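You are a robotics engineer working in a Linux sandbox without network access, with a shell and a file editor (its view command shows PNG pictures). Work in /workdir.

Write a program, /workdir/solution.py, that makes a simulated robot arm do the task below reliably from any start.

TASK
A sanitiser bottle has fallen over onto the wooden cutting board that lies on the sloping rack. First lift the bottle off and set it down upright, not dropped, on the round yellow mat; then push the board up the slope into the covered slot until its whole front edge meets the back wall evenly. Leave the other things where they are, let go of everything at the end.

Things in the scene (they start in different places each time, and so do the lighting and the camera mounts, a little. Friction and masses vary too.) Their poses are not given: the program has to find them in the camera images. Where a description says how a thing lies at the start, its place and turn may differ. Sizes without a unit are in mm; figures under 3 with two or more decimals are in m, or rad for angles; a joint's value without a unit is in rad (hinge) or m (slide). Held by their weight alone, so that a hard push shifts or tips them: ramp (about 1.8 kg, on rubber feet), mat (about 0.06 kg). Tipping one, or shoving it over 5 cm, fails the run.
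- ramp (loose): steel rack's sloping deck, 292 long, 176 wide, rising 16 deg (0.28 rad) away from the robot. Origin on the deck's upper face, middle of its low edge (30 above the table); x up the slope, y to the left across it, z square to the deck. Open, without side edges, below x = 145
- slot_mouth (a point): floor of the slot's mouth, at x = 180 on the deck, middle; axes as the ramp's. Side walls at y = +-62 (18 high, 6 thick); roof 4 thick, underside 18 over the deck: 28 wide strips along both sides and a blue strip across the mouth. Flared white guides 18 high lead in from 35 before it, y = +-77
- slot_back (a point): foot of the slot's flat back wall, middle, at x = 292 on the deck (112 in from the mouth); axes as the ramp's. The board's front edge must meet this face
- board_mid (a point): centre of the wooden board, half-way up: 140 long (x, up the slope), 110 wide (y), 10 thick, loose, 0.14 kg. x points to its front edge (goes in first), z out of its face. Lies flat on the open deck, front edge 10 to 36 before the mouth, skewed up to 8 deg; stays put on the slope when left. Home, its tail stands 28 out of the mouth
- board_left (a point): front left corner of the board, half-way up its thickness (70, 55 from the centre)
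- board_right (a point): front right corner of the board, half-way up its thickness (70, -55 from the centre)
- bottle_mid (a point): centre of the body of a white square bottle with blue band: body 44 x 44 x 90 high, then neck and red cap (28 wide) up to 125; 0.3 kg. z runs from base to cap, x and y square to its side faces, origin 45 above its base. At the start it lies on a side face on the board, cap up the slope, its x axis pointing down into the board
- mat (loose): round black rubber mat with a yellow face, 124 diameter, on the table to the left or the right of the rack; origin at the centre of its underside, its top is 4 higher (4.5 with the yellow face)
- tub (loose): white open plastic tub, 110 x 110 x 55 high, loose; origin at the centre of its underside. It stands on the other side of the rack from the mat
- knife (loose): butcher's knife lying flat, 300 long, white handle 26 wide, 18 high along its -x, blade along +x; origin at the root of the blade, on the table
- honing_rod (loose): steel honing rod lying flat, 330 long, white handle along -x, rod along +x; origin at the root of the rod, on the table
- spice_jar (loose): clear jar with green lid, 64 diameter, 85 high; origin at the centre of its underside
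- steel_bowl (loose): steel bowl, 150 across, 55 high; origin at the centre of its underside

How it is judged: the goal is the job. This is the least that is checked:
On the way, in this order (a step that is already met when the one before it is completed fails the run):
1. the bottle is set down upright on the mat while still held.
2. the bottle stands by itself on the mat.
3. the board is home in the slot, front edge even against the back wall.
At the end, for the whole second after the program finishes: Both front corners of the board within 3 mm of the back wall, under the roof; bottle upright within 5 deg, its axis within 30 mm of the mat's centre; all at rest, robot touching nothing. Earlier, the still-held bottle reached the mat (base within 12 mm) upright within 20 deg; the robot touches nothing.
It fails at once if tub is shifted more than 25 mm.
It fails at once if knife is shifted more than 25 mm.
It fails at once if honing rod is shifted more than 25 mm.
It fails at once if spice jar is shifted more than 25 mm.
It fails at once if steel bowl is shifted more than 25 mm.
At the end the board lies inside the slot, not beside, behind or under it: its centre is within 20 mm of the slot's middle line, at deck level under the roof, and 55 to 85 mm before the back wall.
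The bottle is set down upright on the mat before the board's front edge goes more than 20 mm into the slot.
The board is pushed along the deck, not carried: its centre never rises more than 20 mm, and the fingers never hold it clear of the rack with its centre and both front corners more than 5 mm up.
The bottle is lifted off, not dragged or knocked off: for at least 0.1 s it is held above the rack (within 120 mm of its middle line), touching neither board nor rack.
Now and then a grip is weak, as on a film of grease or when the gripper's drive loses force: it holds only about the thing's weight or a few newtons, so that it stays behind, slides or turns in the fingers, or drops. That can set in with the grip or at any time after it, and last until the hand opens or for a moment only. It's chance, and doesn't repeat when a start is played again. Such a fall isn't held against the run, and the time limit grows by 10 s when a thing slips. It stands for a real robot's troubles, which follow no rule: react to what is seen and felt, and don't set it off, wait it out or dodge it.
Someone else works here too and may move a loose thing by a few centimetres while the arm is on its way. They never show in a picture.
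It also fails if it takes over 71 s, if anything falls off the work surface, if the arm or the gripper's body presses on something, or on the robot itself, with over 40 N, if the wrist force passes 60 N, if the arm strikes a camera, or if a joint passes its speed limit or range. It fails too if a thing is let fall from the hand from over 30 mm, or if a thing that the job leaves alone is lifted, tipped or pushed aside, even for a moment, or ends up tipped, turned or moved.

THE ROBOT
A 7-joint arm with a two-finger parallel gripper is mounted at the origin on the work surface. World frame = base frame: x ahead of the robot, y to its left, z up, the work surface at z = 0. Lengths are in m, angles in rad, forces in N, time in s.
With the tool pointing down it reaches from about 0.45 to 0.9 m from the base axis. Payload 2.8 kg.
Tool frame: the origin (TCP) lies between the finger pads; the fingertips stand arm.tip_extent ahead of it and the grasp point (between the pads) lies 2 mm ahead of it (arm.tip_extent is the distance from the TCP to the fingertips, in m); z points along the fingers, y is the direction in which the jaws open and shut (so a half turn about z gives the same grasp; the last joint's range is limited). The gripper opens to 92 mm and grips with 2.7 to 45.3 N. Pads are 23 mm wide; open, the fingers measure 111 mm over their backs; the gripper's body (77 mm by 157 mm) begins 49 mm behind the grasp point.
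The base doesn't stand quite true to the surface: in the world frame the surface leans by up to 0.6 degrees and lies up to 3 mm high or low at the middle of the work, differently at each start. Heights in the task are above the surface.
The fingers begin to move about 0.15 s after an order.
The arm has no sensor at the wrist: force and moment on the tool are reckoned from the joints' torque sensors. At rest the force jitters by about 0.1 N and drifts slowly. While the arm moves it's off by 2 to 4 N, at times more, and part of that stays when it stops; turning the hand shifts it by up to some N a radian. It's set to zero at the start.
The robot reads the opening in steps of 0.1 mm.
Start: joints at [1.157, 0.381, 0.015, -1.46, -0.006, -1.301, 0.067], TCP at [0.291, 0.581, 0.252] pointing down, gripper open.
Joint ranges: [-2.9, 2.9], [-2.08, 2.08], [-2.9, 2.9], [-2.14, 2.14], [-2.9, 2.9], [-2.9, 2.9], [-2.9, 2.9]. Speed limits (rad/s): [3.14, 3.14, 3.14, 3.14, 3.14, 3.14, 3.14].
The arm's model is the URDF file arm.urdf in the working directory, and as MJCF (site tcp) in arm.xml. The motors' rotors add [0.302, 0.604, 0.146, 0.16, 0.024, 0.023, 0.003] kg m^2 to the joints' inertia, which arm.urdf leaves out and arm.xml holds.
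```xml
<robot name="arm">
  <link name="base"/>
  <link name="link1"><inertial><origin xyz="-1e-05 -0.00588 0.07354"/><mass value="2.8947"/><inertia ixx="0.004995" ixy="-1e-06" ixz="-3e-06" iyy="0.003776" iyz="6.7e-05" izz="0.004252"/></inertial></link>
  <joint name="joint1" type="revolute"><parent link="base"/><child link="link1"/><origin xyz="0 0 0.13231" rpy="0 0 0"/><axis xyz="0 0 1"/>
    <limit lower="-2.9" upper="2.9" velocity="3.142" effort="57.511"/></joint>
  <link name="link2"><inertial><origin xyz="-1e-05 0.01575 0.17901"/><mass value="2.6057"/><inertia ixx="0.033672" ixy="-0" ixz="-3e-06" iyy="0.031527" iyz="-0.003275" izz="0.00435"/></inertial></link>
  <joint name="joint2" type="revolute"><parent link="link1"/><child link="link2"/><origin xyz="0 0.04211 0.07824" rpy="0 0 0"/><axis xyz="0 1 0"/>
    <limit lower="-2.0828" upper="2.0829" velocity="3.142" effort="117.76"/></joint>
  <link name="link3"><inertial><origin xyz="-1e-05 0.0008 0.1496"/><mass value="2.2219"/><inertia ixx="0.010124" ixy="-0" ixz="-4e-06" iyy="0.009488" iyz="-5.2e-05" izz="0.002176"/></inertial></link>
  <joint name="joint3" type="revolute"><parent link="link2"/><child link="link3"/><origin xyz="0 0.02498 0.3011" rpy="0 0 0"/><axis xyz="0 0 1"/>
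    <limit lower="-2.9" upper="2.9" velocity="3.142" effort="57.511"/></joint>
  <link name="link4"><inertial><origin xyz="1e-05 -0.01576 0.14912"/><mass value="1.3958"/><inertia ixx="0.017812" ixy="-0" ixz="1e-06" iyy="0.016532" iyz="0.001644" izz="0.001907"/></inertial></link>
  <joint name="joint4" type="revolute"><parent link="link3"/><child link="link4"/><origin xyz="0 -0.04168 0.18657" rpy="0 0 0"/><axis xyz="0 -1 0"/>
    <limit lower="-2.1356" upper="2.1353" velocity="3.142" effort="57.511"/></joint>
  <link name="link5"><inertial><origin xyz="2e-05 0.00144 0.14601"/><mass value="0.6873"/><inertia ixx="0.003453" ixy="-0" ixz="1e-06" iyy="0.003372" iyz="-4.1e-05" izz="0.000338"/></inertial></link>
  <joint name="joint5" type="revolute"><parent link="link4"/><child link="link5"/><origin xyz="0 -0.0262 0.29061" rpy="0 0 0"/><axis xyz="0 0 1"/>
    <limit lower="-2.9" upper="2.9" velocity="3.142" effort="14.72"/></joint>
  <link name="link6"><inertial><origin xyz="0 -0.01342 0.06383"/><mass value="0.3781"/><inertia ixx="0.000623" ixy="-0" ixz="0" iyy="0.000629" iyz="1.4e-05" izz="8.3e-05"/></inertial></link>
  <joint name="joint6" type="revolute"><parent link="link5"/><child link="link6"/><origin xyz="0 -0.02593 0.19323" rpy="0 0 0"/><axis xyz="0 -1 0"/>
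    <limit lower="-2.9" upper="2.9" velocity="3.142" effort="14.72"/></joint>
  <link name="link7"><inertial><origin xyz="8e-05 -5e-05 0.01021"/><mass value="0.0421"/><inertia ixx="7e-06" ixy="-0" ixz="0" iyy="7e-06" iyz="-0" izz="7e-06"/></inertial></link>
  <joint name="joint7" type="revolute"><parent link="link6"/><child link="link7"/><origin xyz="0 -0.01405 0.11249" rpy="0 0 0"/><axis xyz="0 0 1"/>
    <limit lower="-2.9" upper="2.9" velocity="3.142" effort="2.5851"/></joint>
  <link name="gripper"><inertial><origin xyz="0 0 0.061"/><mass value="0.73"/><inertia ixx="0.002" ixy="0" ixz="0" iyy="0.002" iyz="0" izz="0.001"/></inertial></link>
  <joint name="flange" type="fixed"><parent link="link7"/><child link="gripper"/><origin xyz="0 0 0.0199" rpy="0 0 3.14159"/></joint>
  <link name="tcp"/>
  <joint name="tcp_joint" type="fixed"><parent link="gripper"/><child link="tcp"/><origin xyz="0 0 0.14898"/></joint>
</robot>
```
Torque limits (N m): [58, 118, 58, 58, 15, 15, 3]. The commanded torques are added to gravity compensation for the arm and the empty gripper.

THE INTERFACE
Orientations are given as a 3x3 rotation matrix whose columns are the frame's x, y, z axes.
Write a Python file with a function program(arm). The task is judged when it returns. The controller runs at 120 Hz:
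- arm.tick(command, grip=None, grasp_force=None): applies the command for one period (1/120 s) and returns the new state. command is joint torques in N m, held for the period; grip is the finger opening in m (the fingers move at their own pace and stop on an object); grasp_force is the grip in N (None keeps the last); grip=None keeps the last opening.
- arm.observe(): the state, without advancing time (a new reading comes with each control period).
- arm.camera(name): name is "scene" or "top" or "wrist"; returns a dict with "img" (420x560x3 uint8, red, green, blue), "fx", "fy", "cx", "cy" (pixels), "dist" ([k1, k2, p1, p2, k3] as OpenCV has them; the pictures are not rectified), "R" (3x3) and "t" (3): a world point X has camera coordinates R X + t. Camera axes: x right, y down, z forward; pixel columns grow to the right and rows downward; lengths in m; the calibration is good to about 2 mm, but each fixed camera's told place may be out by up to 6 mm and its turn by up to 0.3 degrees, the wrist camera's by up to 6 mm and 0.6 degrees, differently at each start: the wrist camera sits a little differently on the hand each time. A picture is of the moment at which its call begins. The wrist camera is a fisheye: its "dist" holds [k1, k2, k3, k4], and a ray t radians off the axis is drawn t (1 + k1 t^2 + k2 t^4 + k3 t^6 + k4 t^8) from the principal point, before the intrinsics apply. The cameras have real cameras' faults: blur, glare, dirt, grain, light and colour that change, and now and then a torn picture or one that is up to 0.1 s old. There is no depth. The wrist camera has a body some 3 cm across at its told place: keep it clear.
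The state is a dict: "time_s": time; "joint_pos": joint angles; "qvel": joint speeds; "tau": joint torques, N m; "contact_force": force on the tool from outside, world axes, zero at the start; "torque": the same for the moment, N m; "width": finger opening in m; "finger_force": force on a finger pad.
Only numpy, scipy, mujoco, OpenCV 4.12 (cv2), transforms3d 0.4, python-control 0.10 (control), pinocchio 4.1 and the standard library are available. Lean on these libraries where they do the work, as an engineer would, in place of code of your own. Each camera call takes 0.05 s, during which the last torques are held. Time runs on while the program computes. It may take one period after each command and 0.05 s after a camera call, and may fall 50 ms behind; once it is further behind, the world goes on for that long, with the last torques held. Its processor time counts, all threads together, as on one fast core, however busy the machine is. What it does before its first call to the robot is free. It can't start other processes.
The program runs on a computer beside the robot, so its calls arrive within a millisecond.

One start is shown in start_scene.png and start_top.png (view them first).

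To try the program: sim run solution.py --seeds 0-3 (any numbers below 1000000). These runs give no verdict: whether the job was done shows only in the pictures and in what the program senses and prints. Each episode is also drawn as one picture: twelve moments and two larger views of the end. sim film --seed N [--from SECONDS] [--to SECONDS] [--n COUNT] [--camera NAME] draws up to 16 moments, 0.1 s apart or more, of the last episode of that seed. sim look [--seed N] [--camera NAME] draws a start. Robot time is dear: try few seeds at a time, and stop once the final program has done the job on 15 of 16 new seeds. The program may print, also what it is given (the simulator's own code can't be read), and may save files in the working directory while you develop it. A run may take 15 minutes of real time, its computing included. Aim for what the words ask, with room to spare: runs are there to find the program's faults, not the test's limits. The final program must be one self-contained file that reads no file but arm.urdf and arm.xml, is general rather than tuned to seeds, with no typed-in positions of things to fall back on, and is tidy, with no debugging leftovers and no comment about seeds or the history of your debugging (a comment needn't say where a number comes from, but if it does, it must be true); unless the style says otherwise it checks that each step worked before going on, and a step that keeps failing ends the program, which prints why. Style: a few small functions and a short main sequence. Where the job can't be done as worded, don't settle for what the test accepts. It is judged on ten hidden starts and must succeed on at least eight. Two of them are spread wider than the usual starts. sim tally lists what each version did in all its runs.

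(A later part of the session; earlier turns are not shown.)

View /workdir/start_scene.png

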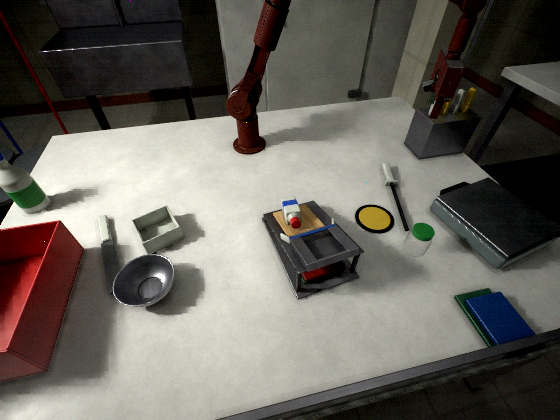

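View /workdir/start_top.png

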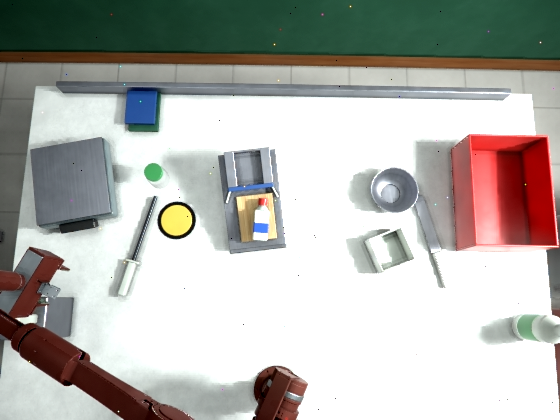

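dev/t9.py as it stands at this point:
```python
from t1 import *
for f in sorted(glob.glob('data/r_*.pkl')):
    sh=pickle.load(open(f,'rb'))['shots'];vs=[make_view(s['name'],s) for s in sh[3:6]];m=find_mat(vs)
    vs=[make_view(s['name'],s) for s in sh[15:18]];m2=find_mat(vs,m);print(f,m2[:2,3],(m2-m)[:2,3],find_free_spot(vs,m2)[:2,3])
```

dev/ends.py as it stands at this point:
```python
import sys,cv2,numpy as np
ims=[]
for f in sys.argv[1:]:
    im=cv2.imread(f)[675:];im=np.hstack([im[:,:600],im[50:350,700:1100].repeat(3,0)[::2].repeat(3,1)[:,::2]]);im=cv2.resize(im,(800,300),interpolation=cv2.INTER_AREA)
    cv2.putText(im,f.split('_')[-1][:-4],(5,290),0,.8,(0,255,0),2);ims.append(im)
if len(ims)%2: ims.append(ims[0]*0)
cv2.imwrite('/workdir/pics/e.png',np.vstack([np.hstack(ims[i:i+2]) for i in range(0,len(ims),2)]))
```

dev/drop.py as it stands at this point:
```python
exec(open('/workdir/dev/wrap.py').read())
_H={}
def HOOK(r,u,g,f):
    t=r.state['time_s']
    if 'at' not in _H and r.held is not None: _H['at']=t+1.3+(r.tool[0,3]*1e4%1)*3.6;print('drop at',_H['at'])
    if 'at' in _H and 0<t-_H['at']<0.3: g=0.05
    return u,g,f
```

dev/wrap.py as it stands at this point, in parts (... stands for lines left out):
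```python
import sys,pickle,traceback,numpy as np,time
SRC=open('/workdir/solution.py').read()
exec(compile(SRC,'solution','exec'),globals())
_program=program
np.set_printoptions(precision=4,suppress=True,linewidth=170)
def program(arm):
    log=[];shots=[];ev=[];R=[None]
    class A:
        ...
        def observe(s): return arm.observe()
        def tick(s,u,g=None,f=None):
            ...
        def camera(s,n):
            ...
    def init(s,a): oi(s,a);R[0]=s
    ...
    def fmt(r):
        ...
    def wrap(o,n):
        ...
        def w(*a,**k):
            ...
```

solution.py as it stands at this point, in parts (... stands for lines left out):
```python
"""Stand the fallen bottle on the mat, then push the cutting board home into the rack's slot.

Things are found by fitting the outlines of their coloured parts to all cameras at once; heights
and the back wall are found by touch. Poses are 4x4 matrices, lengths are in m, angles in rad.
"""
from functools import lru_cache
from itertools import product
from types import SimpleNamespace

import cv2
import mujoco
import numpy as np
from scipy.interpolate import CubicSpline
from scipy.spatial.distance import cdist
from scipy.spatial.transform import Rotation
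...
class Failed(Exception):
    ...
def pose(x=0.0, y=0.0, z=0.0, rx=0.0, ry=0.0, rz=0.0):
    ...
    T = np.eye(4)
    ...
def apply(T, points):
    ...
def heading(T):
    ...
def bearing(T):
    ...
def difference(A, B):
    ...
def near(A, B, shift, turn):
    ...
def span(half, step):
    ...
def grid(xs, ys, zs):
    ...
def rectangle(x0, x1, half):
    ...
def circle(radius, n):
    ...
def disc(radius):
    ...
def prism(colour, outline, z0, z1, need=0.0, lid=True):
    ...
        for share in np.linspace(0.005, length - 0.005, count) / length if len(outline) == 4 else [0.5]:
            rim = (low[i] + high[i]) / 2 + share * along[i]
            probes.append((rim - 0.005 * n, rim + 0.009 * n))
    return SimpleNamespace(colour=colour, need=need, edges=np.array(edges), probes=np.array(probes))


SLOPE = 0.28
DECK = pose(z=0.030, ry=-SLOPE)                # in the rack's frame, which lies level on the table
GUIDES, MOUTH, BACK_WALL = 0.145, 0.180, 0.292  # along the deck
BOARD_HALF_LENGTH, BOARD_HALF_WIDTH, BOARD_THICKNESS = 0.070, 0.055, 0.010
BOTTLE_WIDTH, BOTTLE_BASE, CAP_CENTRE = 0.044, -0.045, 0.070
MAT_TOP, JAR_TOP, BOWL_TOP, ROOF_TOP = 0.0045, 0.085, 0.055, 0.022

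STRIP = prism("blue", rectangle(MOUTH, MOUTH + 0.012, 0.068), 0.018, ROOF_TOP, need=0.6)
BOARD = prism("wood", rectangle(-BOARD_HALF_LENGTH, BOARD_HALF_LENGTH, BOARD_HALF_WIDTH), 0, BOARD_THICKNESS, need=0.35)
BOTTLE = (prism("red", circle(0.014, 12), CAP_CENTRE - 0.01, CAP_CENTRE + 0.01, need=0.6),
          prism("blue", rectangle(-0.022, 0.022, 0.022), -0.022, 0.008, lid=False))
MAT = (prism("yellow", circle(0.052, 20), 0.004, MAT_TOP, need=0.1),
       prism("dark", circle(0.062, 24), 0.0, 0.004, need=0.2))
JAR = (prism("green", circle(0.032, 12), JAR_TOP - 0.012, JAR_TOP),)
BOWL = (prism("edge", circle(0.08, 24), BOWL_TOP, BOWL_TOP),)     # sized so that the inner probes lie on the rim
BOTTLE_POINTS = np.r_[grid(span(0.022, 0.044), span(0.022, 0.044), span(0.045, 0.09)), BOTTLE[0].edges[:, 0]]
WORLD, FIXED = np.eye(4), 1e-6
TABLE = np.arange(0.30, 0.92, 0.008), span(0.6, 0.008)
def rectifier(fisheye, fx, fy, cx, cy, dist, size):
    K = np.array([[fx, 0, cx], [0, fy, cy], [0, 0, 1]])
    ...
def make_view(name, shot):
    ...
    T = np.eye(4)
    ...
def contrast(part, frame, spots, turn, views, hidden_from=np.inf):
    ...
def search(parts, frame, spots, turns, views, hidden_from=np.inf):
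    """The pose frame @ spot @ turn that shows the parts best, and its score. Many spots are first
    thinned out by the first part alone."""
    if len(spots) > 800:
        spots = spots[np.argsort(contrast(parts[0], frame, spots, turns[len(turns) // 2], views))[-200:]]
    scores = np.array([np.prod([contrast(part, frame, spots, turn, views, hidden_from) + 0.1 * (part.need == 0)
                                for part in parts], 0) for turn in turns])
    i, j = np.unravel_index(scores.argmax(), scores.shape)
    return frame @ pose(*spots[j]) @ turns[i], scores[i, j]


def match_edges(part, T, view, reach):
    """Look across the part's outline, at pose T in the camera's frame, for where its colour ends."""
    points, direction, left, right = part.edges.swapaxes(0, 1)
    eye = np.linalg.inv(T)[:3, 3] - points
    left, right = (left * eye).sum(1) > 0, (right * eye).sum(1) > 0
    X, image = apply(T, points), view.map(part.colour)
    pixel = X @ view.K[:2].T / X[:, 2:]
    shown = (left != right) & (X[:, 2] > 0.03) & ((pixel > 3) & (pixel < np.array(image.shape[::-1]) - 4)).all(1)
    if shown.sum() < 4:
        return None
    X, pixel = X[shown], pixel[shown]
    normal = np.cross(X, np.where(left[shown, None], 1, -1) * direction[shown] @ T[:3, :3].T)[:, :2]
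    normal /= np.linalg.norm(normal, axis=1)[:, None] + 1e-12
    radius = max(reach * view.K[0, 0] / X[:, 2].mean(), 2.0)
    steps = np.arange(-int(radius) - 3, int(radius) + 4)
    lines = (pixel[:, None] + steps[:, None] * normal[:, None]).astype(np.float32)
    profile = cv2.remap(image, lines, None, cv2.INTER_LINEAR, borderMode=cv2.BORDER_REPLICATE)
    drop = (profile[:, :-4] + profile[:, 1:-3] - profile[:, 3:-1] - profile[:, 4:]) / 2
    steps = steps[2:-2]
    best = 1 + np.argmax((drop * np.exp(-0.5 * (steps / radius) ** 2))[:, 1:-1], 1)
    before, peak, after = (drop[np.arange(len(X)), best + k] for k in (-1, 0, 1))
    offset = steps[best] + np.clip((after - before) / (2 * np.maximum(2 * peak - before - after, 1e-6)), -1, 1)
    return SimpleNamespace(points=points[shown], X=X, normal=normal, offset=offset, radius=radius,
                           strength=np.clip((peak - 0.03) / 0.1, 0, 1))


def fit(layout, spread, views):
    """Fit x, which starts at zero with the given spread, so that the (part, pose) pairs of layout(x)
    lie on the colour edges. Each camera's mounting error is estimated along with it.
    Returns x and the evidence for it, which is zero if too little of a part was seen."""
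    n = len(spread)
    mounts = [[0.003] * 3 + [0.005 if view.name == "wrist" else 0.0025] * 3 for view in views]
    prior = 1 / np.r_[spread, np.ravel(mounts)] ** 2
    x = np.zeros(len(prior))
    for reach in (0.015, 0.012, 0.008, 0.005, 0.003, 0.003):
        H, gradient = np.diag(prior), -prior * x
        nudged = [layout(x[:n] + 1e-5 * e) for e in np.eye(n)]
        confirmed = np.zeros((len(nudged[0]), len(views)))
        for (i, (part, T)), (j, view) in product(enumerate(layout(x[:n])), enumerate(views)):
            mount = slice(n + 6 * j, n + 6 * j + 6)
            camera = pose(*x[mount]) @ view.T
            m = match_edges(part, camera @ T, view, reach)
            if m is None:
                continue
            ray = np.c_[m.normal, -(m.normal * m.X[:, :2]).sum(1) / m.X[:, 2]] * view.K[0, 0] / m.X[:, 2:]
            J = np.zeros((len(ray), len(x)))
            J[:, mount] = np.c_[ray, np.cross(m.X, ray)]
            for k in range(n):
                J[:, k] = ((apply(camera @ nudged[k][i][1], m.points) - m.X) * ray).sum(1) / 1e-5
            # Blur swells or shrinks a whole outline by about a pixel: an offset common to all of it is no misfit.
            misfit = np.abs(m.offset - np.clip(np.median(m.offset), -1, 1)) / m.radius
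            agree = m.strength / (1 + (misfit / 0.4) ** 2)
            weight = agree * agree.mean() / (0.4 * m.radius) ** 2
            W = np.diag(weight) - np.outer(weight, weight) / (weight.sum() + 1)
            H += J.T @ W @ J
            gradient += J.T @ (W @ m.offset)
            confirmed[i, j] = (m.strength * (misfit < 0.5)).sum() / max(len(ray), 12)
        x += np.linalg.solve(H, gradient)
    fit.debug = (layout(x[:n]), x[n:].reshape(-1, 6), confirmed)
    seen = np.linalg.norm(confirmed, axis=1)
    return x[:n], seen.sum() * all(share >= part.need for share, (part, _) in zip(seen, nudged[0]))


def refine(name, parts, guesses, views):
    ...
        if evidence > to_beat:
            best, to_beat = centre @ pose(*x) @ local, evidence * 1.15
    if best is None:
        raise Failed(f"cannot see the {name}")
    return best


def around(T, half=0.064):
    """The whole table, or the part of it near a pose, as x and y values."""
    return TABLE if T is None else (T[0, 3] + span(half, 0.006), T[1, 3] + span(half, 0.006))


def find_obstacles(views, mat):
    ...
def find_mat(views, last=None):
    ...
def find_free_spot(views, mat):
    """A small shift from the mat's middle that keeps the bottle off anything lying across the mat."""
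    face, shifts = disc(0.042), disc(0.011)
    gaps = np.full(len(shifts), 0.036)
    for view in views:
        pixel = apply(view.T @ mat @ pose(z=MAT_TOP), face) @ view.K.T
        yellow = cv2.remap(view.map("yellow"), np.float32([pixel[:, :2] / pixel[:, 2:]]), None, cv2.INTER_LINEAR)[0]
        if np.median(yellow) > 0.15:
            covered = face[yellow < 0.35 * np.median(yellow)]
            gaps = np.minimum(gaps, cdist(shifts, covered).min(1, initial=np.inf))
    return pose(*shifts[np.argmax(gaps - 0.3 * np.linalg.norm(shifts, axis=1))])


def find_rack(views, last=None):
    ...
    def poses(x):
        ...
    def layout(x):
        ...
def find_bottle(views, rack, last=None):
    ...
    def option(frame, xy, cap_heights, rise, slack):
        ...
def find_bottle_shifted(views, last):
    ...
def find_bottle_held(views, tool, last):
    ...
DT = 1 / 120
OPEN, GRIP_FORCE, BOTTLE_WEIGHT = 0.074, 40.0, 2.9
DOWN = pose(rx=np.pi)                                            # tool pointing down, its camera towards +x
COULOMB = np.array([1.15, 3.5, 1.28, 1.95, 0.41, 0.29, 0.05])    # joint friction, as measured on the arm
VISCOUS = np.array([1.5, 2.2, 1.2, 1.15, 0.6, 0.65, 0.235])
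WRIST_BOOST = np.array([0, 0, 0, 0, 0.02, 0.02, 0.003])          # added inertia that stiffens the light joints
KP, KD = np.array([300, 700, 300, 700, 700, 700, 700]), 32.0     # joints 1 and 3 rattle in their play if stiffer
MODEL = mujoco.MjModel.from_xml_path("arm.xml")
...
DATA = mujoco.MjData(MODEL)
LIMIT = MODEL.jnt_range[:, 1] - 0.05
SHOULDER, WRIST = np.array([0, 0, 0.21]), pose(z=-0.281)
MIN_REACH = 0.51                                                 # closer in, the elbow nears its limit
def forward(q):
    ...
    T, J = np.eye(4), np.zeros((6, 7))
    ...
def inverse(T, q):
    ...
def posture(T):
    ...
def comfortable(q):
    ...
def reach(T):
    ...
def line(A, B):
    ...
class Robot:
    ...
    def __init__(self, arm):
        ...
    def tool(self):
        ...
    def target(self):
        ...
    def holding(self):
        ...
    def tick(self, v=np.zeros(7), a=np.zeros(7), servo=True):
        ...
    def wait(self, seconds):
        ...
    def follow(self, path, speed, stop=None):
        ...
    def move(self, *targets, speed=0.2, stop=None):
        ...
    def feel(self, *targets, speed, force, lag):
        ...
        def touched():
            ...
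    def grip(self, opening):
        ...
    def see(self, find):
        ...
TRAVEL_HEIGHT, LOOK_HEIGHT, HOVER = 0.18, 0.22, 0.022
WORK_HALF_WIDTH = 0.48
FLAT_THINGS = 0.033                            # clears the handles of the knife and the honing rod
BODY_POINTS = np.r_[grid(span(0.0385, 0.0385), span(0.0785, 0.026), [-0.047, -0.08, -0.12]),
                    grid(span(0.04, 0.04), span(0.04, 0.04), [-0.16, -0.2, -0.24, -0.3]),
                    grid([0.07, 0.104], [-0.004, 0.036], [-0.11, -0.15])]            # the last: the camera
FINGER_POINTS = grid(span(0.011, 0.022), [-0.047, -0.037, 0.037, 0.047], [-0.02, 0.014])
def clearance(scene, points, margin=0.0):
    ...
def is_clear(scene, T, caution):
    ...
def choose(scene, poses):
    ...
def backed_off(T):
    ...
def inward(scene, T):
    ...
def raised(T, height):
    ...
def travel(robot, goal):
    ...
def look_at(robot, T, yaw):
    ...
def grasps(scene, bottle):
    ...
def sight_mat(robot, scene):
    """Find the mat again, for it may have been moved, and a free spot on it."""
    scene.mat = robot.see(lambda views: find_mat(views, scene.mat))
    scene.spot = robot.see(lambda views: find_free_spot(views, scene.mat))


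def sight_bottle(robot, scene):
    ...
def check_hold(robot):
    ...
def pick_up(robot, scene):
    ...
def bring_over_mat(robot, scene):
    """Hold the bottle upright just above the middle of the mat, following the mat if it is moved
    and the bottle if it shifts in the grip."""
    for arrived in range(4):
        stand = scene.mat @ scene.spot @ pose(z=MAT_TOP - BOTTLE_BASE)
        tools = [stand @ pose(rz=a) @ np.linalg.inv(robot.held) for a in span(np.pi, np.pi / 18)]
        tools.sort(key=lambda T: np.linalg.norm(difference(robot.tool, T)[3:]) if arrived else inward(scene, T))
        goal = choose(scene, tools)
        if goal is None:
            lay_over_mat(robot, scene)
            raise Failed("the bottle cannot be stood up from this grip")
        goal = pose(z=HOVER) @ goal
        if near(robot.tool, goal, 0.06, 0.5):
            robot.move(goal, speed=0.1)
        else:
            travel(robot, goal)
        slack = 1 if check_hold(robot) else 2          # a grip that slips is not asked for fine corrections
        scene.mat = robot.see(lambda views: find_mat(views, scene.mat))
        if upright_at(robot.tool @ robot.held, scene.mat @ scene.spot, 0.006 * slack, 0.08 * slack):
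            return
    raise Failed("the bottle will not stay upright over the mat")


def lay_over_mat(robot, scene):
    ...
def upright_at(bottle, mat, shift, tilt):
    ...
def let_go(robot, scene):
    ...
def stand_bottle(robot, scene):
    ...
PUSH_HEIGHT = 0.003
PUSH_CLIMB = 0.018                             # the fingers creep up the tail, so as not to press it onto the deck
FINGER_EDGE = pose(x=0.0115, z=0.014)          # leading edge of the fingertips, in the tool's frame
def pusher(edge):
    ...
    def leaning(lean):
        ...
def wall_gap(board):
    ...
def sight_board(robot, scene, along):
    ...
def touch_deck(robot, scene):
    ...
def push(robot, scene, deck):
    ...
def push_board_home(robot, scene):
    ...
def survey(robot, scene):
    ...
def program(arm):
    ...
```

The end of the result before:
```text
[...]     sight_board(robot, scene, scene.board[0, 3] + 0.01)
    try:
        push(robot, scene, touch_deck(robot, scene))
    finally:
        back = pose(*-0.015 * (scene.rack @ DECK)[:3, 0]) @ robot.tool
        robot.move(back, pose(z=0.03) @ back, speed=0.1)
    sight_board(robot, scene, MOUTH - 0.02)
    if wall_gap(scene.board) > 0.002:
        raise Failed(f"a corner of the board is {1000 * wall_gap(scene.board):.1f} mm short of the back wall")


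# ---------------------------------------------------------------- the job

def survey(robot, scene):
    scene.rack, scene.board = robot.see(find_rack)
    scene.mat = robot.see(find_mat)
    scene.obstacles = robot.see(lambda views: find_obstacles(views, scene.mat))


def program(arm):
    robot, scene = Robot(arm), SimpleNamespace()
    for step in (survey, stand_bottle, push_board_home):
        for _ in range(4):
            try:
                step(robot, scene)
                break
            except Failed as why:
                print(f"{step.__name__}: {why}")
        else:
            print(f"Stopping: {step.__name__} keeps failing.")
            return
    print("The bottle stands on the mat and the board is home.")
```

```bash
cd /workdir; python - <<'E'
s=open('solution.py').read()
def rep(a,b):
    global s
    assert a in s,a
    s=s.replace(a,b)
rep('''    """A small shift from the mat's middle that keeps the bottle off anything lying across the mat."""
    face, shifts = disc(0.042), disc(0.011)
    gaps = np.full(len(shifts), 0.036)
''','''    """A small shift from the mat's middle that keeps the bottle off anything lying across the mat.
    What any one camera shows to be free is free."""
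    face, shifts = disc(0.042), disc(0.011)
    gaps = np.zeros(len(shifts))
''')
rep("gaps = np.minimum(gaps, cdist(shifts, covered).min(1, initial=np.inf))","gaps = np.maximum(gaps, cdist(shifts, covered).min(1, initial=0.036))")
rep('''    """Find the mat again, for it may have been moved, and a free spot on it."""
    scene.mat = robot.see(lambda views: find_mat(views, scene.mat))
    scene.spot = robot.see(lambda views: find_free_spot(views, scene.mat))
''','''    """Find the mat again, for it may have been moved, and a free spot on it. If the arm hides it
    just now, the last sighting stands until the bottle is over it."""
    with suppress(Failed):
        scene.mat = robot.see(lambda views: find_mat(views, scene.mat))
    scene.spot = robot.see(lambda views: find_free_spot(views, scene.mat))
''')
rep("from functools","from contextlib import suppress\nfrom functools")
rep("0.006 * slack, 0.08","0.007 * slack, 0.08")
rep("    fit.debug = (layout(x[:n]), x[n:].reshape(-1, 6), confirmed)\n","")
rep("def match_edges(part, T, view, reach):","def match_edges(part, T, view, window):");rep("max(reach * view","max(window * view");rep("for reach in (0.015","for window in (0.015");rep("view, reach)\n","view, window)\n")
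rep('''    thinned out by the first part alone."""''','''    thinned out by the first part alone. A part that need not be seen cannot bring the score to zero."""''')
rep('''def around(T, half=0.064):''','def around(T):');rep("span(half, 0.006), T[1, 3] + span(half, 0.006))","span(0.064, 0.006), T[1, 3] + span(0.064, 0.006))")
rep("DECK = pose(z=0.030, ry=-SLOPE)                #","DECK = pose(z=0.030, ry=-SLOPE)                 #")
open('solution.py','w').write(s)
s=open('dev/wrap.py').read()
s=s.replace("SRC=open('/workdir/solution.py').read()","SRC=open('/workdir/solution.py').read().replace('    seen = np.linalg','    fit.debug = (layout(x[:n]), x[n:].reshape(-1, 6), confirmed)\\n    seen = np.linalg')")
open('dev/wrap.py','w').write(s)
E
python dev/t9.py; sed -n '300,505p' solution.py
cat > dev/paths.py <<'E'
exec(open('/workdir/dev/wrap.py').read())
_n={'c':0,'f':0};_choose=choose;_feel=Robot.feel
def choose(scene,poses):
    _n['c']+=1
    return None if _n['c']==2 else _choose(scene,poses)
def feel(s,*t,**k):
    if len(t)>5 and not _n['f']: _n['f']=1;t=t[:-4]
    return _feel(s,*t,**k)
Robot.feel=feel
E
sim run dev/paths.py --seeds 5
```

```text
data/r_05859.pkl [0.4191 0.249 ] [0.0003 0.0028] [0. 0.]
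data/r_15295.pkl [0.3541 0.3839] [-0.0203  0.0152] [0. 0.]
data/r_18196.pkl [ 0.4528 -0.3689] [ 0.0001 -0.0001] [0. 0.]
data/r_27667.pkl [ 0.5216 -0.2479] [-0.0006  0.0004] [0. 0.]
data/r_40856.pkl [0.4952 0.3268] [-0.0017  0.0033] [0. 0.]
data/r_45406.pkl [0.4402 0.2607] [-0.012   0.0205] [0. 0.]
data/r_49788.pkl [ 0.5422 -0.3069] [ 0.0001 -0.    ] [0. 0.]
data/r_51700.pkl [ 0.4623 -0.3881] [-0.0002  0.0002] [0. 0.]
data/r_57242.pkl [ 0.5168 -0.2454] [-0.0007  0.0003] [0. 0.]
data/r_61854.pkl [ 0.5124 -0.2967] [-0.0003  0.001 ] [0. 0.]
data/r_66269.pkl [0.3998 0.2186] [0.0009 0.0028] [0. 0.]
data/r_82814.pkl [0.475  0.3267] [0.0015 0.0014] [0. 0.]
data/r_84210.pkl [ 0.5345 -0.4132] [0.0003 0.0001] [0.   0.01]
data/r_85788.pkl [0.4515 0.3018] [-0.0014  0.0004] [0. 0.]
data/r_90920.pkl [0.5338 0.3208] [-0.0325 -0.0155] [0. 0.]
    spots = spots[np.abs(spots[:, 1]) < 0.3]       # there is room for the mat and the tub either side
    turns = [pose(rz=a) @ pose(ry=-SLOPE) @ pose(x=-MOUTH) for a in span(0.54, 0.06)]
    deck, _ = search([STRIP], WORLD, spots, turns, views)
    covered = MOUTH - 0.01
    board, _ = search([BOARD], deck, grid(np.arange(0.05, 0.23, 0.004), span(0.04, 0.005), 0.0),
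                      [pose(rz=a) for a in span(0.3, 0.06)], views, covered)
    rack0, board0 = deck @ np.linalg.inv(DECK), np.linalg.inv(deck) @ board
    uncovered = SimpleNamespace(colour=BOARD.colour, need=BOARD.need,
                                edges=BOARD.edges[apply(board0, BOARD.edges[:, 0])[:, 0] < covered])

    def poses(x):
        return rack0 @ pose(*x[:3], rz=x[3]), board0 @ pose(*x[4:6], rz=x[6])

    def layout(x):
        rack, board = poses(x)
        return [(STRIP, rack @ DECK), (uncovered, rack @ DECK @ board)]

    x, evidence = fit(layout, (0.02, 0.02, 0.002, 0.2, 0.02, 0.02, 0.2), views)
    if not evidence:
        raise Failed("cannot see the rack and the board")
    return poses(x)


def find_bottle(views, rack, last=None):
    """The bottle: lying on the board, lying or standing on the table, or propped against something."""
    def option(frame, xy, cap_heights, rise, slack):
        turns = [pose(rz=a) @ pose(ry=np.pi / 2 - rise) @ pose(z=-CAP_CENTRE) for a in span(np.pi, np.pi / 12)]
        guess, score = search(BOTTLE, frame, grid(*xy, cap_heights), turns, views)
        return score, (guess, (0.02, 0.02, 0.001 * slack, 0.02 * slack, 0.02 * slack, 0.2), frame)

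    table = around(None if last is None else last @ pose(z=CAP_CENTRE))
    deck = 0.11 + span(0.15, 0.006), span(0.12, 0.006)
    options = [option(rack @ DECK, deck, BOARD_THICKNESS + BOTTLE_WIDTH / 2, 0, 1),
               option(WORLD, table, BOTTLE_WIDTH / 2, 0, 2),
               option(WORLD, table, MAT_TOP / 2 + CAP_CENTRE - BOTTLE_BASE, np.pi / 2, 2)]
    for rise in (0.25, 0.55, -0.25):
        cap_height = max(BOTTLE_WIDTH / 2 * np.cos(rise) + (CAP_CENTRE - BOTTLE_BASE) * np.sin(rise), 0.018)
        options.append(option(WORLD, table, cap_height, rise, 5))
    best = max(score for score, _ in options)
    return refine("bottle", BOTTLE, [guess for score, guess in options if score > 0.6 * best], views)


def find_bottle_shifted(views, last):
    """The bottle, if it has at most been shifted and turned on what it rests on."""
    spots = last[:3, 3] + grid(span(0.06, 0.006), span(0.06, 0.006), 0.0)
    level = pose(*-last[:3, 3]) @ last
    guess, _ = search(BOTTLE, WORLD, spots, [pose(rz=a) @ level for a in span(0.36, 0.12)], views)
    return refine("bottle", BOTTLE, [(guess, (0.02, 0.02, 0.002, 0.01, 0.01, 0.2), WORLD)], views)


def find_bottle_held(views, tool, last):
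    """The bottle in the tool's frame: between the jaws it can only slide and pivot."""
    spots, turn = grid(span(0.06, 0.005), 0.0, span(0.06, 0.005)), pose(*-last[:3, 3]) @ last
    guesses = [search(BOTTLE, tool, spots, [pose(ry=a + b) @ turn for b in span(0.12, 0.12)], views)[0]
               for a in (0, -0.36, 0.36)]
    spread = (0.02, 0.0005, 0.02, FIXED, 0.2, FIXED)
    bottle = refine("bottle in the hand", BOTTLE, [(T, spread, tool) for T in [tool @ last] + guesses], views)
    return np.linalg.inv(tool) @ bottle


# ---------------------------------------------------------------- arm

DT = 1 / 120
OPEN, GRIP_FORCE, BOTTLE_WEIGHT = 0.074, 40.0, 2.9
DOWN = pose(rx=np.pi)                                            # tool pointing down, its camera towards +x
COULOMB = np.array([1.15, 3.5, 1.28, 1.95, 0.41, 0.29, 0.05])    # joint friction, as measured on the arm
VISCOUS = np.array([1.5, 2.2, 1.2, 1.15, 0.6, 0.65, 0.235])
WRIST_BOOST = np.array([0, 0, 0, 0, 0.02, 0.02, 0.003])          # added inertia that stiffens the light joints
KP, KD = np.array([300, 700, 300, 700, 700, 700, 700]), 32.0     # joints 1 and 3 rattle in their play if stiffer

MODEL = mujoco.MjModel.from_xml_path("arm.xml")
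MODEL.opt.gravity[:] = 0                                         # the robot compensates its own weight
DATA = mujoco.MjData(MODEL)
LIMIT = MODEL.jnt_range[:, 1] - 0.05
SHOULDER, WRIST = np.array([0, 0, 0.21]), pose(z=-0.281)
MIN_REACH = 0.51                                                 # closer in, the elbow nears its limit


def forward(q):
    """Tool pose and Jacobian."""
    DATA.qpos[:] = q
    mujoco.mj_kinematics(MODEL, DATA)
    mujoco.mj_comPos(MODEL, DATA)
    T, J = np.eye(4), np.zeros((6, 7))
    T[:3, :3], T[:3, 3] = DATA.site_xmat[0].reshape(3, 3), DATA.site_xpos[0]
    mujoco.mj_jacSite(MODEL, DATA, J[:3], J[3:], 0)
    return T, J


def inverse(T, q):
    """Joint angles near q for a tool pose, or None."""
    for _ in range(30):
        q = np.clip(q, -LIMIT, LIMIT)
        here, J = forward(q)
        error = difference(here, T)
        if np.abs(error).max() < 2e-5:
            return q
        freedom = np.where(np.abs(q) < LIMIT, 1, 0.01) * [1, 1, 0.05, 1, 1, 1, 1]
        step = freedom * (J.T @ np.linalg.solve(J * freedom @ J.T + 1e-6 * np.eye(6), error))
        q = q + step * min(1, 0.4 / np.abs(step).max())
    return None


def posture(T):
    """Comfortable elbow-up joint angles for a tool pose, or None."""
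    if reach(T) < MIN_REACH - 0.02:
        return None
    base = bearing(T @ WRIST)
    twist = Rotation.from_matrix((T @ DOWN)[:3, :3]).as_quat()
    spin = (base - 2 * np.arctan2(twist[2], twist[3]) + np.pi) % (2 * np.pi) - np.pi
    solutions = (inverse(T, np.array([base, 0.5, 0, -1.8, 0, bend, spin])) for bend in (-0.85, 0.4))
    return next(filter(comfortable, solutions), None)


def comfortable(q):
    """Away from the joint limits and from a straight wrist, with the elbow not swung far out."""
    return q is not None and (np.abs(q) < LIMIT - 0.04).all() and abs(q[5]) > 0.2 and abs(q[2]) < 0.5


def reach(T):
    """Distance from the shoulder to the wrist."""
    return np.linalg.norm((T @ WRIST)[:3, 3] - SHOULDER)


def line(A, B):
    """Poses from just after A to B, about a centimetre apart."""
    d = difference(A, B)
    count = 2 + int(np.linalg.norm(d[:3]) / 0.012 + np.linalg.norm(d[3:]) / 0.1)
    level = pose(*-A[:3, 3]) @ A
    return [pose(*A[:3, 3] + s * d[:3], *s * d[3:]) @ level for s in np.linspace(0, 1, count)[1:]]


class Robot:
    """Joint impedance control along planned paths. held: the bottle's pose in the tool's frame."""

    def __init__(self, arm):
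        self.arm, self.state = arm, arm.observe()
        self.home = self.q = np.array(self.state["joint_pos"])
        self.force, self.opening, self.held = np.zeros(3), OPEN, None

    @property
    def tool(self):
        return forward(self.state["joint_pos"])[0]

    @property
    def target(self):
        return forward(self.q)[0]

    @property
    def holding(self):
        return self.held is not None and self.state["width"] > 0.015

    def tick(self, v=np.zeros(7), a=np.zeros(7), servo=True):
        """One period. Without servo only the load is carried and friction holds the joints."""
        q = self.state["joint_pos"]
        torque = forward(q)[1][2] * BOTTLE_WEIGHT * self.holding
        if servo:
            correction = KP * (self.q - q) + KD * (v - self.state["qvel"])
            DATA.qvel[:], DATA.qacc[:] = v, a + correction
            mujoco.mj_inverse(MODEL, DATA)
            friction = 0.9 * COULOMB * np.tanh((v + 3 * (self.q - q)) / 0.01) + VISCOUS * v
            torque = torque + DATA.qfrc_inverse + WRIST_BOOST * correction + friction
        self.state = self.arm.tick(torque, self.opening, GRIP_FORCE)
        self.force += 0.2 * (self.state["contact_force"] - self.force)

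    def wait(self, seconds):
        for _ in range(round(seconds / DT)):
            self.tick()
        self.tick(servo=False)

    def follow(self, path, speed, stop=None):
        """Run through joint positions at up to the given tool speed. True if stop() ended it early."""
        path = np.array([self.q, *path])
        places = np.array([forward(q)[0][:3, 3] for q in path])
        cost = np.maximum(np.linalg.norm(np.diff(places, axis=0), axis=1) / speed,
                          np.abs(np.diff(path, axis=0)).max(1) / 1.4) + 1e-4
        ramp = 0.15 + 0.9 * speed
        duration = max(cost.sum(), ramp) + ramp
        t = np.arange(0, duration, DT)
        pace = 1 - np.cos(np.pi * np.minimum(np.minimum(t, duration - t) / ramp, 1))
        qs = CubicSpline(np.r_[0, np.cumsum(cost)] / cost.sum(), path)(np.cumsum(pace) / pace.sum())
        vs = np.gradient(qs, DT, axis=0)
        start = self.force.copy()
        for self.q, v, a in zip(qs, vs, np.gradient(vs, DT, axis=0)):
            self.tick(v, a)
            if np.linalg.norm(self.force - start) > 28:
                self.q = np.array(self.state["joint_pos"])
                self.wait(0.2)
                raise Failed("the hand ran into something")
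            if stop and stop():
                self.wait(0.05)
                return True
        self.wait(0.05)
        return False

    def move(self, *targets, speed=0.2, stop=None):
        """Move the tool along straight lines."""
        path, here = [self.q], self.target
        for target in targets:
            for here in line(here, target):
                path.append(inverse(here, path[-1]))
                if path[-1] is None:
                    raise Failed("the way is out of reach")
        return self.follow(path[1:], speed, stop)

    def feel(self, *targets, speed, force, lag):
seed 5: ran (63.78 s, 1.68 s of it while the program computed)
  peaks (forces smoothed over 0.04 s; joint_speed as a share of its limit): {'wrist_N': 7.46, 'joint_speed': 0.49}
  printed:
    stand_bottle: the bottle cannot be stood up from this grip
    push_board_home: a corner of the board is 17.9 mm short of the back wall
    The bottle stands on the mat and the board is home.
    tag 74445
seed 5 drawn, picture: /workdir/pics/film_22_5.png
1 run
```

```bash
cd /workdir; sim run solution.py --seeds 100-103; sim run solution.py --seeds 104-107; python dev/ends.py $(for s in 100 101 102 103 104 105 106 107; do ls pics/film_*_$s.png; done) pics/film_22_5.png
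```

View /workdir/pics/e.png

```text
seed 100: ran (34.62 s, 0.47 s of it while the program computed)
  peaks (forces smoothed over 0.04 s; joint_speed as a share of its limit): {'wrist_N': 10.56, 'joint_speed': 0.5}
  printed:
    The bottle stands on the mat and the board is home.
seed 101: ran (35.22 s, 0.54 s of it while the program computed)
  peaks (forces smoothed over 0.04 s; joint_speed as a share of its limit): {'wrist_N': 9.47, 'joint_speed': 0.5}
  printed:
    The bottle stands on the mat and the board is home.
seed 102: stopped at 71.00 s: out of time (71.0 s, 1.07 s of it while the program computed)
  peaks (forces smoothed over 0.04 s; joint_speed as a share of its limit): {'wrist_N': 9.26, 'joint_speed': 0.55}; upsets: ['mat was moved 26 mm at 12.6 s']
  printed:
    stand_bottle: the bottle does not stand in the middle of the mat
    push_board_home: a corner of the board is 138.0 mm short of the back wall
    push_board_home: did not feel the board
    push_board_home: did not feel the board
seed 103: ran (34.43 s, 0.66 s of it while the program computed)
  peaks (forces smoothed over 0.04 s; joint_speed as a share of its limit): {'wrist_N': 9.03, 'joint_speed': 0.5}; upsets: ['mat was moved 18 mm at 2.3 s']
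  printed:
    The bottle stands on the mat and the board is home.
seed 100 drawn, picture: /workdir/pics/film_26_100.png
seed 101 drawn, picture: /workdir/pics/film_26_101.png
seed 102 drawn, picture: /workdir/pics/film_26_102.png
seed 103 drawn, picture: /workdir/pics/film_26_103.png
4 run
seed 104: ran (35.69 s, 0.45 s of it while the program computed)
  peaks (forces smoothed over 0.04 s; joint_speed as a share of its limit): {'wrist_N': 10.32, 'joint_speed': 0.53}
  printed:
    The bottle stands on the mat and the board is home.
seed 105: ran (35.38 s, 0.44 s of it while the program computed)
  peaks (forces smoothed over 0.04 s; joint_speed as a share of its limit): {'wrist_N': 10.71, 'joint_speed': 0.45}; upsets: ['mat was moved 29 mm at 10.4 s']
  printed:
    The bottle stands on the mat and the board is home.
seed 106: ran (34.13 s, 0.51 s of it while the program computed)
  peaks (forces smoothed over 0.04 s; joint_speed as a share of its limit): {'wrist_N': 10.75, 'joint_speed': 0.49}
  printed:
    The bottle stands on the mat and the board is home.
seed 107: ran (34.64 s, 0.55 s of it while the program computed)
  peaks (forces smoothed over 0.04 s; joint_speed as a share of its limit): {'wrist_N': 9.14, 'joint_speed': 0.48}
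  printed:
    The bottle stands on the mat and the board is home.
seed 104 drawn, picture: /workdir/pics/film_30_104.png
seed 105 drawn, picture: /workdir/pics/film_30_105.png
seed 106 drawn, picture: /workdir/pics/film_30_106.png
seed 107 drawn, picture: /workdir/pics/film_30_107.png
4 run
```

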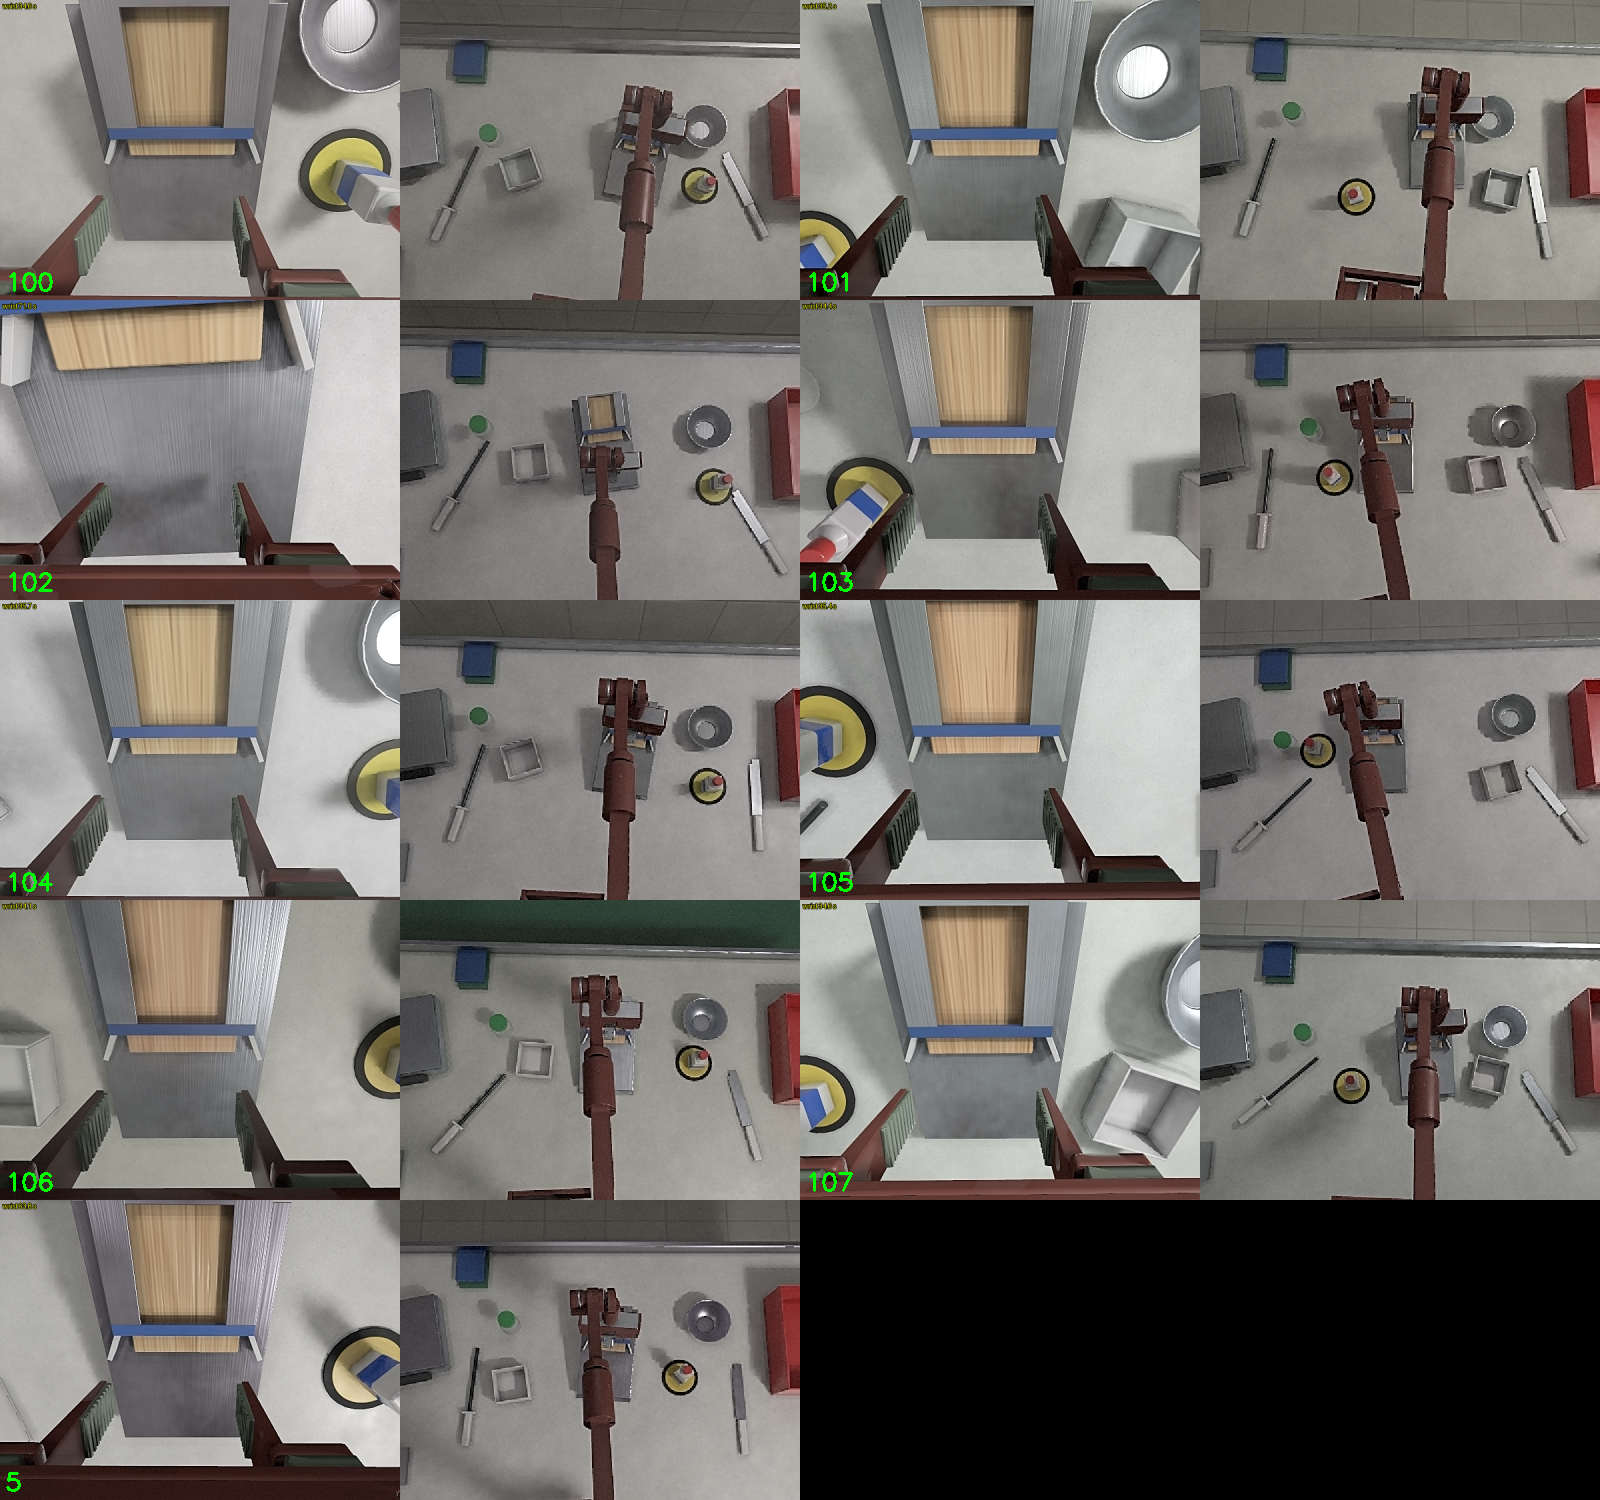

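```bash
cd /workdir; sim run dev/wrap.py --seeds 102; f=$(ls -t data/r_*.txt | head -1); echo $f; cut -c1-210 $f
```

```text
seed 102: stopped at 74.04 s: the program stopped with an error, or used up its computing time (74.04 s, 1.89 s of it while the program computed)
  peaks (forces smoothed over 0.04 s; joint_speed as a share of its limit): {'wrist_N': 10.06, 'joint_speed': 0.48}; upsets: ['mat was moved 26 mm at 12.8 s']
  printed:
    Traceback (most recent call last):
      File "/workdir/dev/wrap.py", line 40, in program
        pickle.dump(dict(log=np.array(log),shots=shots),open('/workdir/data/r_%s.pkl'%tag,'wb'))
        ~~~~~~~~~~~^^^^^^^^^^^^^^^^^^^^^^^^^^^^^^^^^^^^^^^^^^^^^^^^^^^^^^^^^^^^^^^^^^^^^^^^^^^^^
    OSError: [Errno 27] File too large
    stand_bottle: the bottle does not stand in the middle of the mat
    push_board_home: a corner of the board is 139.3 mm short of the back wall
    push_board_home: did not feel the board
    push_board_home: did not feel the board
    push_board_home: did not feel the board
    Stopping: push_board_home keeps failing.
    tag 72930
seed 102 drawn, picture: /workdir/pics/film_31_102.png
1 run
data/r_72930.txt
0.26-0.31 find_rack [ 0.46   -0.0254  0.0007] z[ 0. -0.  1.] h0.164 | [ 0.0877 -0.0054 -0.    ] z[-0. -0.  1.] h-0.020 [[0.98, 1.0, 0.0], [0.95, 0.55, 0.0]] shot3
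0.57-0.57 find_mat [ 0.4992 -0.3705  0.0002] z[ 0. -0.  1.] h-0.000 [[1.0, 1.0, 0.0], [1.0, 0.92, 0.0]] shot6
0.82-0.82 find_obstacles [(array([0.644, 0.4  ]), 0.036, 0.085), (array([ 0.668, -0.336]), 0.075, 0.055)] [[1.0, 1.0, 0.0], [1.0, 0.92, 0.0]] shot9
1.08-1.21 find_bottle [ 0.5195 -0.0161  0.0814] z[0.939 0.197 0.281] h0.173 [[0.9, 1.0, 0.0], [0.81, 0.82, 0.0]] shot12
3.49-3.54 find_rack [ 0.458  -0.0245 -0.0009] z[ 0. -0.  1.] h0.161 | [ 0.0877 -0.0063 -0.    ] z[-0. -0.  1.] h-0.015 [[0.03, 0.98, 1.0], [0.42, 0.53, 0.85]] shot15
3.80-3.91 find_bottle [ 0.5147 -0.0173  0.0783] z[0.938 0.204 0.281] h0.161 [[0.0, 1.0, 1.0], [0.4, 0.83, 0.78]] shot18
3.91-3.91 choose [ 0.5269 -0.0146  0.0851] z[-0.3   -0.078 -0.951] h0.206 w=0.0739 shot18
6.15-6.15 find_mat [ 0.499  -0.3707  0.0002] z[ 0. -0.  1.] h-0.000 [[1.0, 1.0, 0.0], [1.0, 0.92, 0.0]] shot21
6.41-6.41 find_free_spot [0. 0. 0.] z[0. 0. 1.] h0.000 [[1.0, 1.0, 0.0], [1.0, 0.92, 0.0]] shot24
6.67-6.67 find_bottle_shifted [ 0.5174 -0.018   0.0772] z[0.936 0.211 0.281] h0.156 [[0.0, 0.95, 1.0], [0.45, 0.83, 1.0]] shot27
6.67-8.00 feel False w=0.0739 shot27
8.00-8.38 grip None w=0.0438 shot27
8.63-8.72 find_bottle_held [-0.0094  0.      0.0139] z[ 0.838 -0.    -0.546] h-0.000 [[0.09, 0.77, 0.84], [0.59, 0.05, 0.0]] shot30
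9.67-9.74 find_bottle_held [-0.0085  0.      0.0151] z[ 0.83  -0.    -0.558] h-0.000 [[0.06, 0.8, 0.84], [0.65, 0.03, 0.0]] shot33
9.74-9.74 choose [ 0.4991 -0.3629  0.0652] z[ 0.    -0.83  -0.558] h-1.571 w=0.0438 shot33
14.66-14.71 find_bottle_held [-0.0027 -0.0001  0.0157] z[ 0.81  -0.    -0.586] h-0.000 [[0.95, 0.9, 0.72], [0.0, 0.09, 0.0]] shot36
14.97-14.97 find_mat [ 0.4736 -0.3641  0.0004] z[-0.  0.  1.] h-0.000 [[0.44, 0.47, 0.26], [0.49, 0.6, 0.26]] shot39
14.97-15.02 choose [ 0.4735 -0.3529  0.0613] z[ 0.    -0.81  -0.586] h-1.571 w=0.0438 shot39
15.86-15.94 find_bottle_held [-0.0133 -0.0002  0.0254] z[ 0.927 -0.    -0.375] h-0.000 [[0.9, 0.8, 0.62], [0.0, 0.14, 0.0]] shot42
16.20-16.20 find_mat [ 0.4732 -0.3641  0.0004] z[ 0. -0.  1.] h-0.000 [[0.29, 0.58, 0.17], [0.48, 0.8, 0.23]] shot45
16.20-16.20 choose [ 0.4763 -0.3458  0.0717] z[-0.161 -0.913 -0.375] h-1.745 w=0.0438 shot45
17.00-17.06 find_bottle_held [-0.0113 -0.0003  0.0207] z[ 0.946 -0.    -0.323] h-0.000 [[0.95, 0.8, 0.46], [0.0, 0.06, 0.0]] shot48
17.32-17.32 find_mat [ 0.473  -0.3631  0.0005] z[ 0. -0.  1.] h0.000 [[0.48, 0.57, 0.02], [0.53, 0.69, 0.13]] shot51
17.32-18.55 feel True w=0.0438 shot51
18.55-19.06 grip None w=0.0739 shot51
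17.32-19.82 let_go None w=0.0739 shot51
20.08-20.08 find_mat [ 0.4718 -0.3655 -0.0008] z[ 0. -0.  1.] h-0.000 [[0.75, 0.63, 0.41], [0.81, 0.62, 0.39]] shot54
20.08-20.25 find_bottle [ 0.4826 -0.3201  0.0471] z[-0.002 -0.028  1.   ] h2.718 [[1.0, 0.9, 0.91], [0.12, 0.55, 0.0]] shot54
20.51-20.71 find_bottle [ 0.4836 -0.3228  0.0471] z[-0.018  0.01   1.   ] h-0.732 [[1.0, 0.85, 0.9], [0.13, 0.34, 0.0]] shot57
24.12-24.12 find_rack [ 0.4597 -0.0277 -0.    ] z[ 0. -0.  1.] h0.164 | [ 0.0875 -0.004   0.    ] z[-0. -0.  1.] h-0.023 [[0.95, 1.0, 0.0], [0.99, 0.63, 0.6]] shot60
24.38-24.50 find_bottle [ 0.4832 -0.3205  0.0465] z[ 0.011 -0.009  1.   ] h-0.181 [[1.0, 1.0, 1.0], [0.31, 0.82, 0.25]] shot63
24.50-24.50 choose [ 0.4863 -0.3212  0.0604] z[-0.818  0.154 -0.555] h2.972 w=0.0739 shot63
28.04-28.04 find_mat [ 0.4716 -0.3648  0.0009] z[0. 0. 1.] h-0.000 [[0.76, 0.02, 0.08], [0.78, 0.38, 0.16]] shot66
28.30-28.30 find_free_spot [ 0.002 -0.008  0.   ] z[0. 0. 1.] h0.000 [[0.76, 0.02, 0.08], [0.78, 0.38, 0.16]] shot69
28.56-28.56 find_bottle_shifted [ 0.4786 -0.3198  0.0459] z[ 0.008 -0.015  1.   ] h-0.196 [[1.0, 1.0, 0.89], [0.18, 0.1, 0.78]] shot72
28.56-29.78 feel False w=0.0739 shot72
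29.78-30.23 grip None w=0.0439 shot72
30.48-30.60 find_bottle_held [-0.0097  0.      0.0162] z[ 0.834 -0.    -0.552] h-3.142 [[0.85, 0.65, 0.01], [0.11, 0.2, 0.0]] shot75
31.54-31.65 find_bottle_held [-0.0108  0.      0.0161] z[ 0.834 -0.    -0.551] h-3.142 [[0.9, 0.5, 0.0], [0.09, 0.15, 0.0]] shot78
31.65-31.65 choose [ 0.4737 -0.3653  0.0683] z[ 0.    -0.834 -0.551] h-1.571 w=0.0439 shot78
37.00-37.11 find_bottle_held [-0.0083 -0.0001  0.0166] z[ 0.827 -0.    -0.562] h-3.142 [[1.0, 1.0, 0.79], [0.2, 0.44, 0.7]] shot81
37.37-37.37 find_mat [ 0.472 -0.363 -0.   ] z[-0. -0.  1.] h0.000 [[0.27, 0.62, 0.12], [0.36, 0.71, 0.16]] shot84
37.37-38.83 feel True w=0.0438 shot84
38.83-39.33 grip None w=0.0739 shot84
37.37-40.12 let_go None w=0.0739 shot84
40.38-40.38 find_mat [ 0.4725 -0.3667 -0.0016] z[0. 0. 1.] h0.000 [[0.45, 0.8, 0.38], [0.39, 0.78, 0.31]] shot87
40.38-40.53 find_bottle [ 0.4755 -0.376   0.0467] z[0.013 0.022 1.   ] h-0.023 [[1.0, 1.0, 0.95], [0.11, 0.68, 0.43]] shot87
43.82-43.82 find_rack [ 0.4581 -0.0241 -0.0006] z[ 0. -0.  1.] h0.159 | [ 0.0872 -0.0055  0.    ] z[-0. -0.  1.] h-0.018 [[0.04, 0.95, 0.96], [0.6, 0.71, 0.99]] shot90
44.87-45.97 feel True w=0.0739 shot90
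43.82-46.51 touch_deck [ 0.4583 -0.0241  0.0287] z[-0.273 -0.044  0.961] h0.159 w=0.0739 shot90
47.41-48.28 feel False w=0.0739 shot90
48.28-53.58 feel True w=0.0739 shot90
57.00-57.00 find_rack [ 0.4594 -0.0253  0.0001] z[ 0. -0.  1.] h0.164 | [ 0.0848 -0.0387 -0.    ] z[-0. -0.  1.] h-0.038 [[0.54, 1.0, 0.99], [0.0, 0.6, 0.04]] shot93
57.00-57.00 wall_gap 0.13928541641324824 w=0.0739 shot93
57.00-57.00 wall_gap 0.13928541641324824 w=0.0739 shot93
58.52-58.58 find_rack [ 0.4575 -0.026  -0.0002] z[ 0. -0.  1.] h0.163 | [ 0.0846 -0.0391 -0.    ] z[-0. -0.  1.] h-0.040 [[0.0, 1.0, 1.0], [0.14, 0.63, 0.0]] shot96
59.66-61.39 feel False w=0.0739 shot96
58.58 touch_deck FAIL did not feel the board shot96
64.50-64.50 find_rack [ 0.457  -0.0251 -0.0004] z[ 0. -0.  1.] h0.163 | [ 0.0847 -0.0055 -0.    ] z[-0. -0.  1.] h-0.040 [[0.05, 1.0, 0.98], [0.26, 0.46, 0.0]] shot99
65.60-67.33 feel False w=0.0739 shot99
64.50 touch_deck FAIL did not feel the board shot99
70.44-70.51 find_rack [ 0.457  -0.0252 -0.0003] z[ 0. -0.  1.] h0.163 | [ 0.0847 -0.0038  0.    ] z[-0. -0.  1.] h-0.030 [[0.04, 1.0, 0.98], [0.2, 0.46, 0.0]] shot102
71.56-73.29 feel False w=0.0739 shot102
70.51 touch_deck FAIL did not feel the board shot102
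```

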